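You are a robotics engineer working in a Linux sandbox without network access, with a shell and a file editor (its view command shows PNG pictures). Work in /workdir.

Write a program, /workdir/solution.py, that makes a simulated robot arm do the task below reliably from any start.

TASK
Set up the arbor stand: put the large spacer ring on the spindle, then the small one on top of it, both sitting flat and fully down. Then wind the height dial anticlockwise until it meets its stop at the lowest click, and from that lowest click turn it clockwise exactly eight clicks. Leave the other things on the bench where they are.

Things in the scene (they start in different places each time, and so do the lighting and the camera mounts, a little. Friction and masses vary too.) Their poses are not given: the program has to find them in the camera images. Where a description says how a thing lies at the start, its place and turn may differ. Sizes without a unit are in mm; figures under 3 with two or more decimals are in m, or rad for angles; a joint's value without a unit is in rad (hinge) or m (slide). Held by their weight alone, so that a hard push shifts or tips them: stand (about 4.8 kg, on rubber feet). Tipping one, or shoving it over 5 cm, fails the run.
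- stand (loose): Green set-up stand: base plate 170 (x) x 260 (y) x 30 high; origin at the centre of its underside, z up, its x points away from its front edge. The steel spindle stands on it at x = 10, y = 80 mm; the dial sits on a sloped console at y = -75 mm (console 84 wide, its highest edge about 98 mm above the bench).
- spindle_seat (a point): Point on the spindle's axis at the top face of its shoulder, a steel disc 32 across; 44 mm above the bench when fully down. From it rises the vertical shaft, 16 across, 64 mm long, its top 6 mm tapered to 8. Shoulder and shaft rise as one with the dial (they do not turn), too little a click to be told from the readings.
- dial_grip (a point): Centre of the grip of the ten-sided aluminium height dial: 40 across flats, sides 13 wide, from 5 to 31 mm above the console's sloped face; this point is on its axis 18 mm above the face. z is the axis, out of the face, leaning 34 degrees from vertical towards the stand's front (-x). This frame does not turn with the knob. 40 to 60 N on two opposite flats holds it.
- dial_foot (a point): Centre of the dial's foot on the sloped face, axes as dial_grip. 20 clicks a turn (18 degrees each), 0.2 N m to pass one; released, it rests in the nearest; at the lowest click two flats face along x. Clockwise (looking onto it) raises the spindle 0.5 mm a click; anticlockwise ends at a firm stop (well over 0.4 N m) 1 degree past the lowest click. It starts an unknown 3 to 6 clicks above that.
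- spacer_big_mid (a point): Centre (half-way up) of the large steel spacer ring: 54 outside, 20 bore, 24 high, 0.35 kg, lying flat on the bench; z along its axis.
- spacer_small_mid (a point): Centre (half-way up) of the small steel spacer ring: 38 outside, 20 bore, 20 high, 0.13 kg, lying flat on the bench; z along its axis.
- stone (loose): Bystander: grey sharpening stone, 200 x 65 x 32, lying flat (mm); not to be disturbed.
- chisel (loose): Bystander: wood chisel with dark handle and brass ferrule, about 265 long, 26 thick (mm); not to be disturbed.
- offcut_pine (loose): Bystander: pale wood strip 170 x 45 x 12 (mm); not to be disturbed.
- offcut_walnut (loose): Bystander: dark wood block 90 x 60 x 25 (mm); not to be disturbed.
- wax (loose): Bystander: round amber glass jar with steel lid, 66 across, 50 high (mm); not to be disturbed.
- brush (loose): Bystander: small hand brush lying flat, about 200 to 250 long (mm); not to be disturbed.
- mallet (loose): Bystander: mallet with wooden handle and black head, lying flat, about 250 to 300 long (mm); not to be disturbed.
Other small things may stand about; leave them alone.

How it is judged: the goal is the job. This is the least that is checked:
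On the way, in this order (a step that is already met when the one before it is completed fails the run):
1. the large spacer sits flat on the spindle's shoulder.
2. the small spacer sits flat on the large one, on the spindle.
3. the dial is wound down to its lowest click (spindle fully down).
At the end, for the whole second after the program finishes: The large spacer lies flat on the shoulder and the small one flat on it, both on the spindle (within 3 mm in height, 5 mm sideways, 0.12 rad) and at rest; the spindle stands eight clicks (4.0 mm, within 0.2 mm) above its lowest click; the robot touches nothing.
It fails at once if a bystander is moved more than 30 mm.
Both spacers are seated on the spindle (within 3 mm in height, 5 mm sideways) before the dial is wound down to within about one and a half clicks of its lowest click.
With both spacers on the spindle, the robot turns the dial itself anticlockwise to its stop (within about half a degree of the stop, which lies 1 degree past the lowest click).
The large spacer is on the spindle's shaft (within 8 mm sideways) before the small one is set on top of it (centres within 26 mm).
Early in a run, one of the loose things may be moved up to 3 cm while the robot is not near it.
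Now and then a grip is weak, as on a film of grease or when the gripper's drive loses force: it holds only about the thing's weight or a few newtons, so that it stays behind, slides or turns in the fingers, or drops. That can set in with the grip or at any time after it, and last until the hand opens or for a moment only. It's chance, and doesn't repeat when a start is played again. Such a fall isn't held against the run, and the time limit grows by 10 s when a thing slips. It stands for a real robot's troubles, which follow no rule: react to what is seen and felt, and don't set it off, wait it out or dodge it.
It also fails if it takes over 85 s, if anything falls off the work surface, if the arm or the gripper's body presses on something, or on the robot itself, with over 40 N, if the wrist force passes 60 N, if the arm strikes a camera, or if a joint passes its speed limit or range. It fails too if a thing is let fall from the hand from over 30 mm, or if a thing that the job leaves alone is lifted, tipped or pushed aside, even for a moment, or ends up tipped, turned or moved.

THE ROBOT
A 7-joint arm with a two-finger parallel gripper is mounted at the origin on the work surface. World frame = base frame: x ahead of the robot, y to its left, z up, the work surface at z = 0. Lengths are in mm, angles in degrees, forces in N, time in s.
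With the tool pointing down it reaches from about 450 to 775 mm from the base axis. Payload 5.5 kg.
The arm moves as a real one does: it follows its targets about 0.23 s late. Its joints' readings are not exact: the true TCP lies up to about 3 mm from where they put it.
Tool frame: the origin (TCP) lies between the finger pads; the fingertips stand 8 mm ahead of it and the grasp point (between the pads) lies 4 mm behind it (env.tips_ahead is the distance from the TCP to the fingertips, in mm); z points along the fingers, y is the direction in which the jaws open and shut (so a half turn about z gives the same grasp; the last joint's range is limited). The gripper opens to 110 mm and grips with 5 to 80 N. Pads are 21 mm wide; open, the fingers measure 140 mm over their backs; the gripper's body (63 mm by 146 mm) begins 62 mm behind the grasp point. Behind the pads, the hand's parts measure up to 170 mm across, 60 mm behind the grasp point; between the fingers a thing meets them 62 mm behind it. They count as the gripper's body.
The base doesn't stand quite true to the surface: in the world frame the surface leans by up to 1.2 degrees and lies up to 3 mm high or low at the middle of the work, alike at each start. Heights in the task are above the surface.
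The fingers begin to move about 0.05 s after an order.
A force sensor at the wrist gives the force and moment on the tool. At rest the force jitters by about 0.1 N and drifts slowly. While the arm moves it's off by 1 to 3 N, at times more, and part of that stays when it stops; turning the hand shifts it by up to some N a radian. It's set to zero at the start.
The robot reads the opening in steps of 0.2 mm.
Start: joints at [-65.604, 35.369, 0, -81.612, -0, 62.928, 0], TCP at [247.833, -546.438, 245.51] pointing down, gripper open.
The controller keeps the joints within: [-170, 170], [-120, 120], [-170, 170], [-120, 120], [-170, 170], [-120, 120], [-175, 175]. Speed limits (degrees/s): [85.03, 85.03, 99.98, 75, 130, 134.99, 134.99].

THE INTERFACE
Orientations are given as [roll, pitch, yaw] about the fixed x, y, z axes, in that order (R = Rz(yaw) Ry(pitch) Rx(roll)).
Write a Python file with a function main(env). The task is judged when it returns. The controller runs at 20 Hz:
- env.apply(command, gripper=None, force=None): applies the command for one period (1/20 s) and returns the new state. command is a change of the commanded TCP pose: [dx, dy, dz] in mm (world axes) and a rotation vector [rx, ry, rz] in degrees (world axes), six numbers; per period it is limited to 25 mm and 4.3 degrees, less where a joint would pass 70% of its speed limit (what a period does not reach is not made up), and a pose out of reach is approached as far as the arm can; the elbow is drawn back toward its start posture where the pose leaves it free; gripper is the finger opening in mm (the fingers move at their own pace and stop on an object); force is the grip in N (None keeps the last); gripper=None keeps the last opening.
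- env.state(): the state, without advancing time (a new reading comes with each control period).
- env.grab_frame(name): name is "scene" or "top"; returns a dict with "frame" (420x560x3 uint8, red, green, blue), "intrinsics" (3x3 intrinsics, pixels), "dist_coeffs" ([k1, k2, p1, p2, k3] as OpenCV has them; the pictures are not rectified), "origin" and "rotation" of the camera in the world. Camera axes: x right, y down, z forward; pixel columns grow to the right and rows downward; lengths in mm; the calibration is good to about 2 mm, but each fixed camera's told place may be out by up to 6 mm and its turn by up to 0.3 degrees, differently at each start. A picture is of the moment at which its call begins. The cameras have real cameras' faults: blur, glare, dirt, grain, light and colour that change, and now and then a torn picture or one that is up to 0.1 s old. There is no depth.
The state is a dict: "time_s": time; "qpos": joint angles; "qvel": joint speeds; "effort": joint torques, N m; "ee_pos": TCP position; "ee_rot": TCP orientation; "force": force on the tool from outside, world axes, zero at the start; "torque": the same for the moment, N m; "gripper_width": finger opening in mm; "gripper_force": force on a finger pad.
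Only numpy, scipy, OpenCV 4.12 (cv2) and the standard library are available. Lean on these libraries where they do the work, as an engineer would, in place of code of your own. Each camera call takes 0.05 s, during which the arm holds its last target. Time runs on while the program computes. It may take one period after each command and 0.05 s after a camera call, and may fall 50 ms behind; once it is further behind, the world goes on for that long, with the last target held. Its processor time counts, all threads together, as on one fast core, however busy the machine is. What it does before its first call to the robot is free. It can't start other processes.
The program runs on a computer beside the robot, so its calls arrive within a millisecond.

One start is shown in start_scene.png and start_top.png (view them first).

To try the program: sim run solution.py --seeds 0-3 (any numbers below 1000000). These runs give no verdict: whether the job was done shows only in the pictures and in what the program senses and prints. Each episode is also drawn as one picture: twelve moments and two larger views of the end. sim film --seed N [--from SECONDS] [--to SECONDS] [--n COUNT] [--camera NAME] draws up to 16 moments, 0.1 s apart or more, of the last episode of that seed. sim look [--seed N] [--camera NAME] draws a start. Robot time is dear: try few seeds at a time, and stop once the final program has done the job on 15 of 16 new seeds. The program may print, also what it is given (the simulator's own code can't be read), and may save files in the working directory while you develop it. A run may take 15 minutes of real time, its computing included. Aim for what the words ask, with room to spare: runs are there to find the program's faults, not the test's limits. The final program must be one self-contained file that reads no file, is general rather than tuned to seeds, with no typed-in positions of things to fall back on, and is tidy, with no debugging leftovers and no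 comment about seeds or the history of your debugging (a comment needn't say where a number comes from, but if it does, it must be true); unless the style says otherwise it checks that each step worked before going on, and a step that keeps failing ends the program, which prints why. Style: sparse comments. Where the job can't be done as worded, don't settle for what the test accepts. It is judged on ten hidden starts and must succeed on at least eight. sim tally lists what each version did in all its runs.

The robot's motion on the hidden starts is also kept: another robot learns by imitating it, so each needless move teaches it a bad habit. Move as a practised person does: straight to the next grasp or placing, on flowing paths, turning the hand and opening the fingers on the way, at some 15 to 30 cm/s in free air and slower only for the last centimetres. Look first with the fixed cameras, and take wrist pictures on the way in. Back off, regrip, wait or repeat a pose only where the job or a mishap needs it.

View /workdir/start_scene.png

View /workdir/start_top.png

```bash
cd /workdir; ls -la; sim --help; sim run --help; sim look --help; sim film --help; nproc; python3 -c "import sys;print(sys.version)"; python3 -m pip list 2>/dev/null
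```

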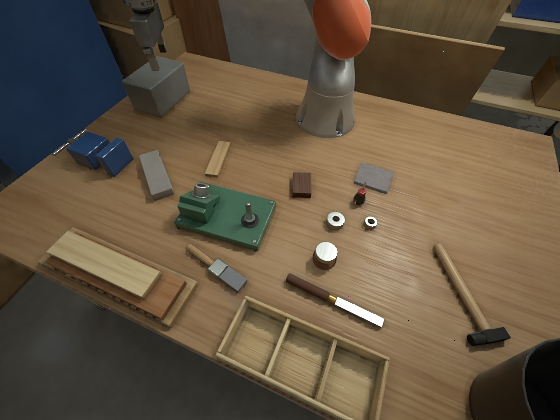

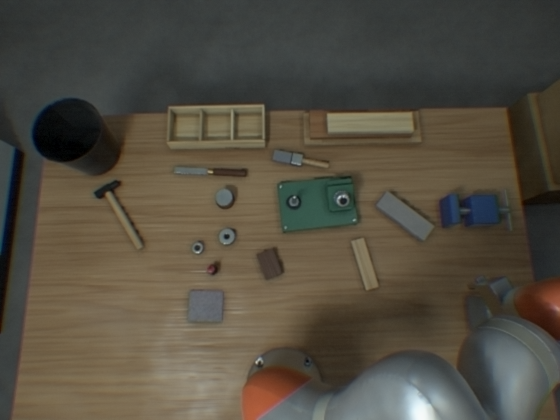

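```text
total 508
drwxr-xr-x  3 agent agent   4096 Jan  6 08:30 .
drwxr-xr-x 23 root  root    4096 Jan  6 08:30 ..
drwxr-xr-x  2 agent agent   4096 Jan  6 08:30 pics
-rw-r--r--  1 agent agent 268026 Jan  1  1970 start_scene.png
-rw-r--r--  1 agent agent 235295 Jan  1  1970 start_top.png
usage: sim [-h] {run,look,film,tally} ...

positional arguments:
  {run,look,film,tally}

options:
  -h, --help            show this help message and exit
usage: sim run [-h] [--seeds SEEDS] [--film] program

positional arguments:
  program

options:
  -h, --help     show this help message and exit
  --seeds SEEDS
  --film
usage: sim look [-h] [--seed SEED] [--camera CAMERA]

options:
  -h, --help       show this help message and exit
  --seed SEED
  --camera CAMERA
usage: sim film [-h] [--seed SEED] [--from START] [--to STOP] [--n N]
                [--camera CAMERA]

options:
  -h, --help       show this help message and exit
  --seed SEED
  --from START
  --to STOP
  --n N
  --camera CAMERA
4
3.13.15 (main, Aug  5 2026, 12:25:43) [GCC 15.3.0]
```

```bash
cd /workdir; mkdir -p data; cat > grab.py <<'E'
import numpy as np, pickle, os, time
def main(env):
    s=env.state(); print(s, env.tips_ahead, [a for a in dir(env) if not a.startswith('_')])
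    out=[]
    for i in range(4):
        for n in ('scene','top'):
            f=env.grab_frame(n); f['name']=n; out.append(f)
    for f in out[:2]: print({k:v for k,v in f.items() if k!='frame'})
    k=len([x for x in os.listdir('/workdir/data') if x.startswith('start')])
    pickle.dump(out,open('/workdir/data/start%d.pkl'%k,'wb'))
E
time sim run grab.py --seeds 0; ls pics data
```

```text
seed 0: ran (1.7 s)
  peaks (forces smoothed over 0.04 s; joint_speed as a share of its limit): {'wrist_N': 0.03, 'joint_speed': 0.0}
  printed:
    {'time_s': 0.0, 'qpos': array([-6.56050131e+01,  3.53679377e+01,  2.59532668e-03, -8.16115662e+01,
           -8.37306597e-06,  6.29244204e+01,  2.55600472e-03]), 'qvel': array([-0.22051821, -0.09115065, -0.18914495, -0.01773309,  0.12274213,
            0.34825461,  0.02698774]), 'effort': array([-4.06279335e-01, -5.99488007e+01, -7.13908081e-01,  2.47311040e+01,
           -6.70845445e-01, -3.20351611e-04,  1.26034305e-02]), 'ee_pos': array([ 247.85260032, -546.45428064,  245.52146153]), 'ee_rot': array([1.79998501e+02, 9.60756391e-02, 1.14394549e+02]), 'force': array([0., 0., 0.]), 'torque': array([-0.00146493, -0.00094757, -0.00220349]), 'gripper_force': 0.0, 'gripper_width': 110.432} 8.0 ['Unreachable', 'apply', 'grab_frame', 'state', 'tips_ahead']
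    {'intrinsics': array([[287.7,   0. , 279.5],
           [  0. , 287.7, 209.5],
           [  0. ,   0. ,   1. ]]), 'dist_coeffs': array([-0.0076,  0.0103,  0.    ,  0.    ,  0.    ]), 'origin': array([981.53737043, 195.57953486, 764.54383699]), 'rotation': array([-146.3853944 ,   -0.5118472 ,  112.49891324]), 'name': 'scene'}
    {'intrinsics': array([[383.55333333,   0.        , 279.5       ],
           [  0.        , 383.55333333, 209.5       ],
           [  0.        ,   0.        ,   1.        ]]), 'dist_coeffs': array([-0.05,  0.06,  0.  ,  0.  ,  0.  ]), 'origin': array([ 296.44094349,    7.91052632, 1302.51591294]), 'rotation': array([-167.54923681,    0.3819618 ,  -91.35794763]), 'name': 'top'}
1 run
data:
start0.pkl

pics:

real	0m11.928s
user	0m0.048s
sys	0m0.053s
```

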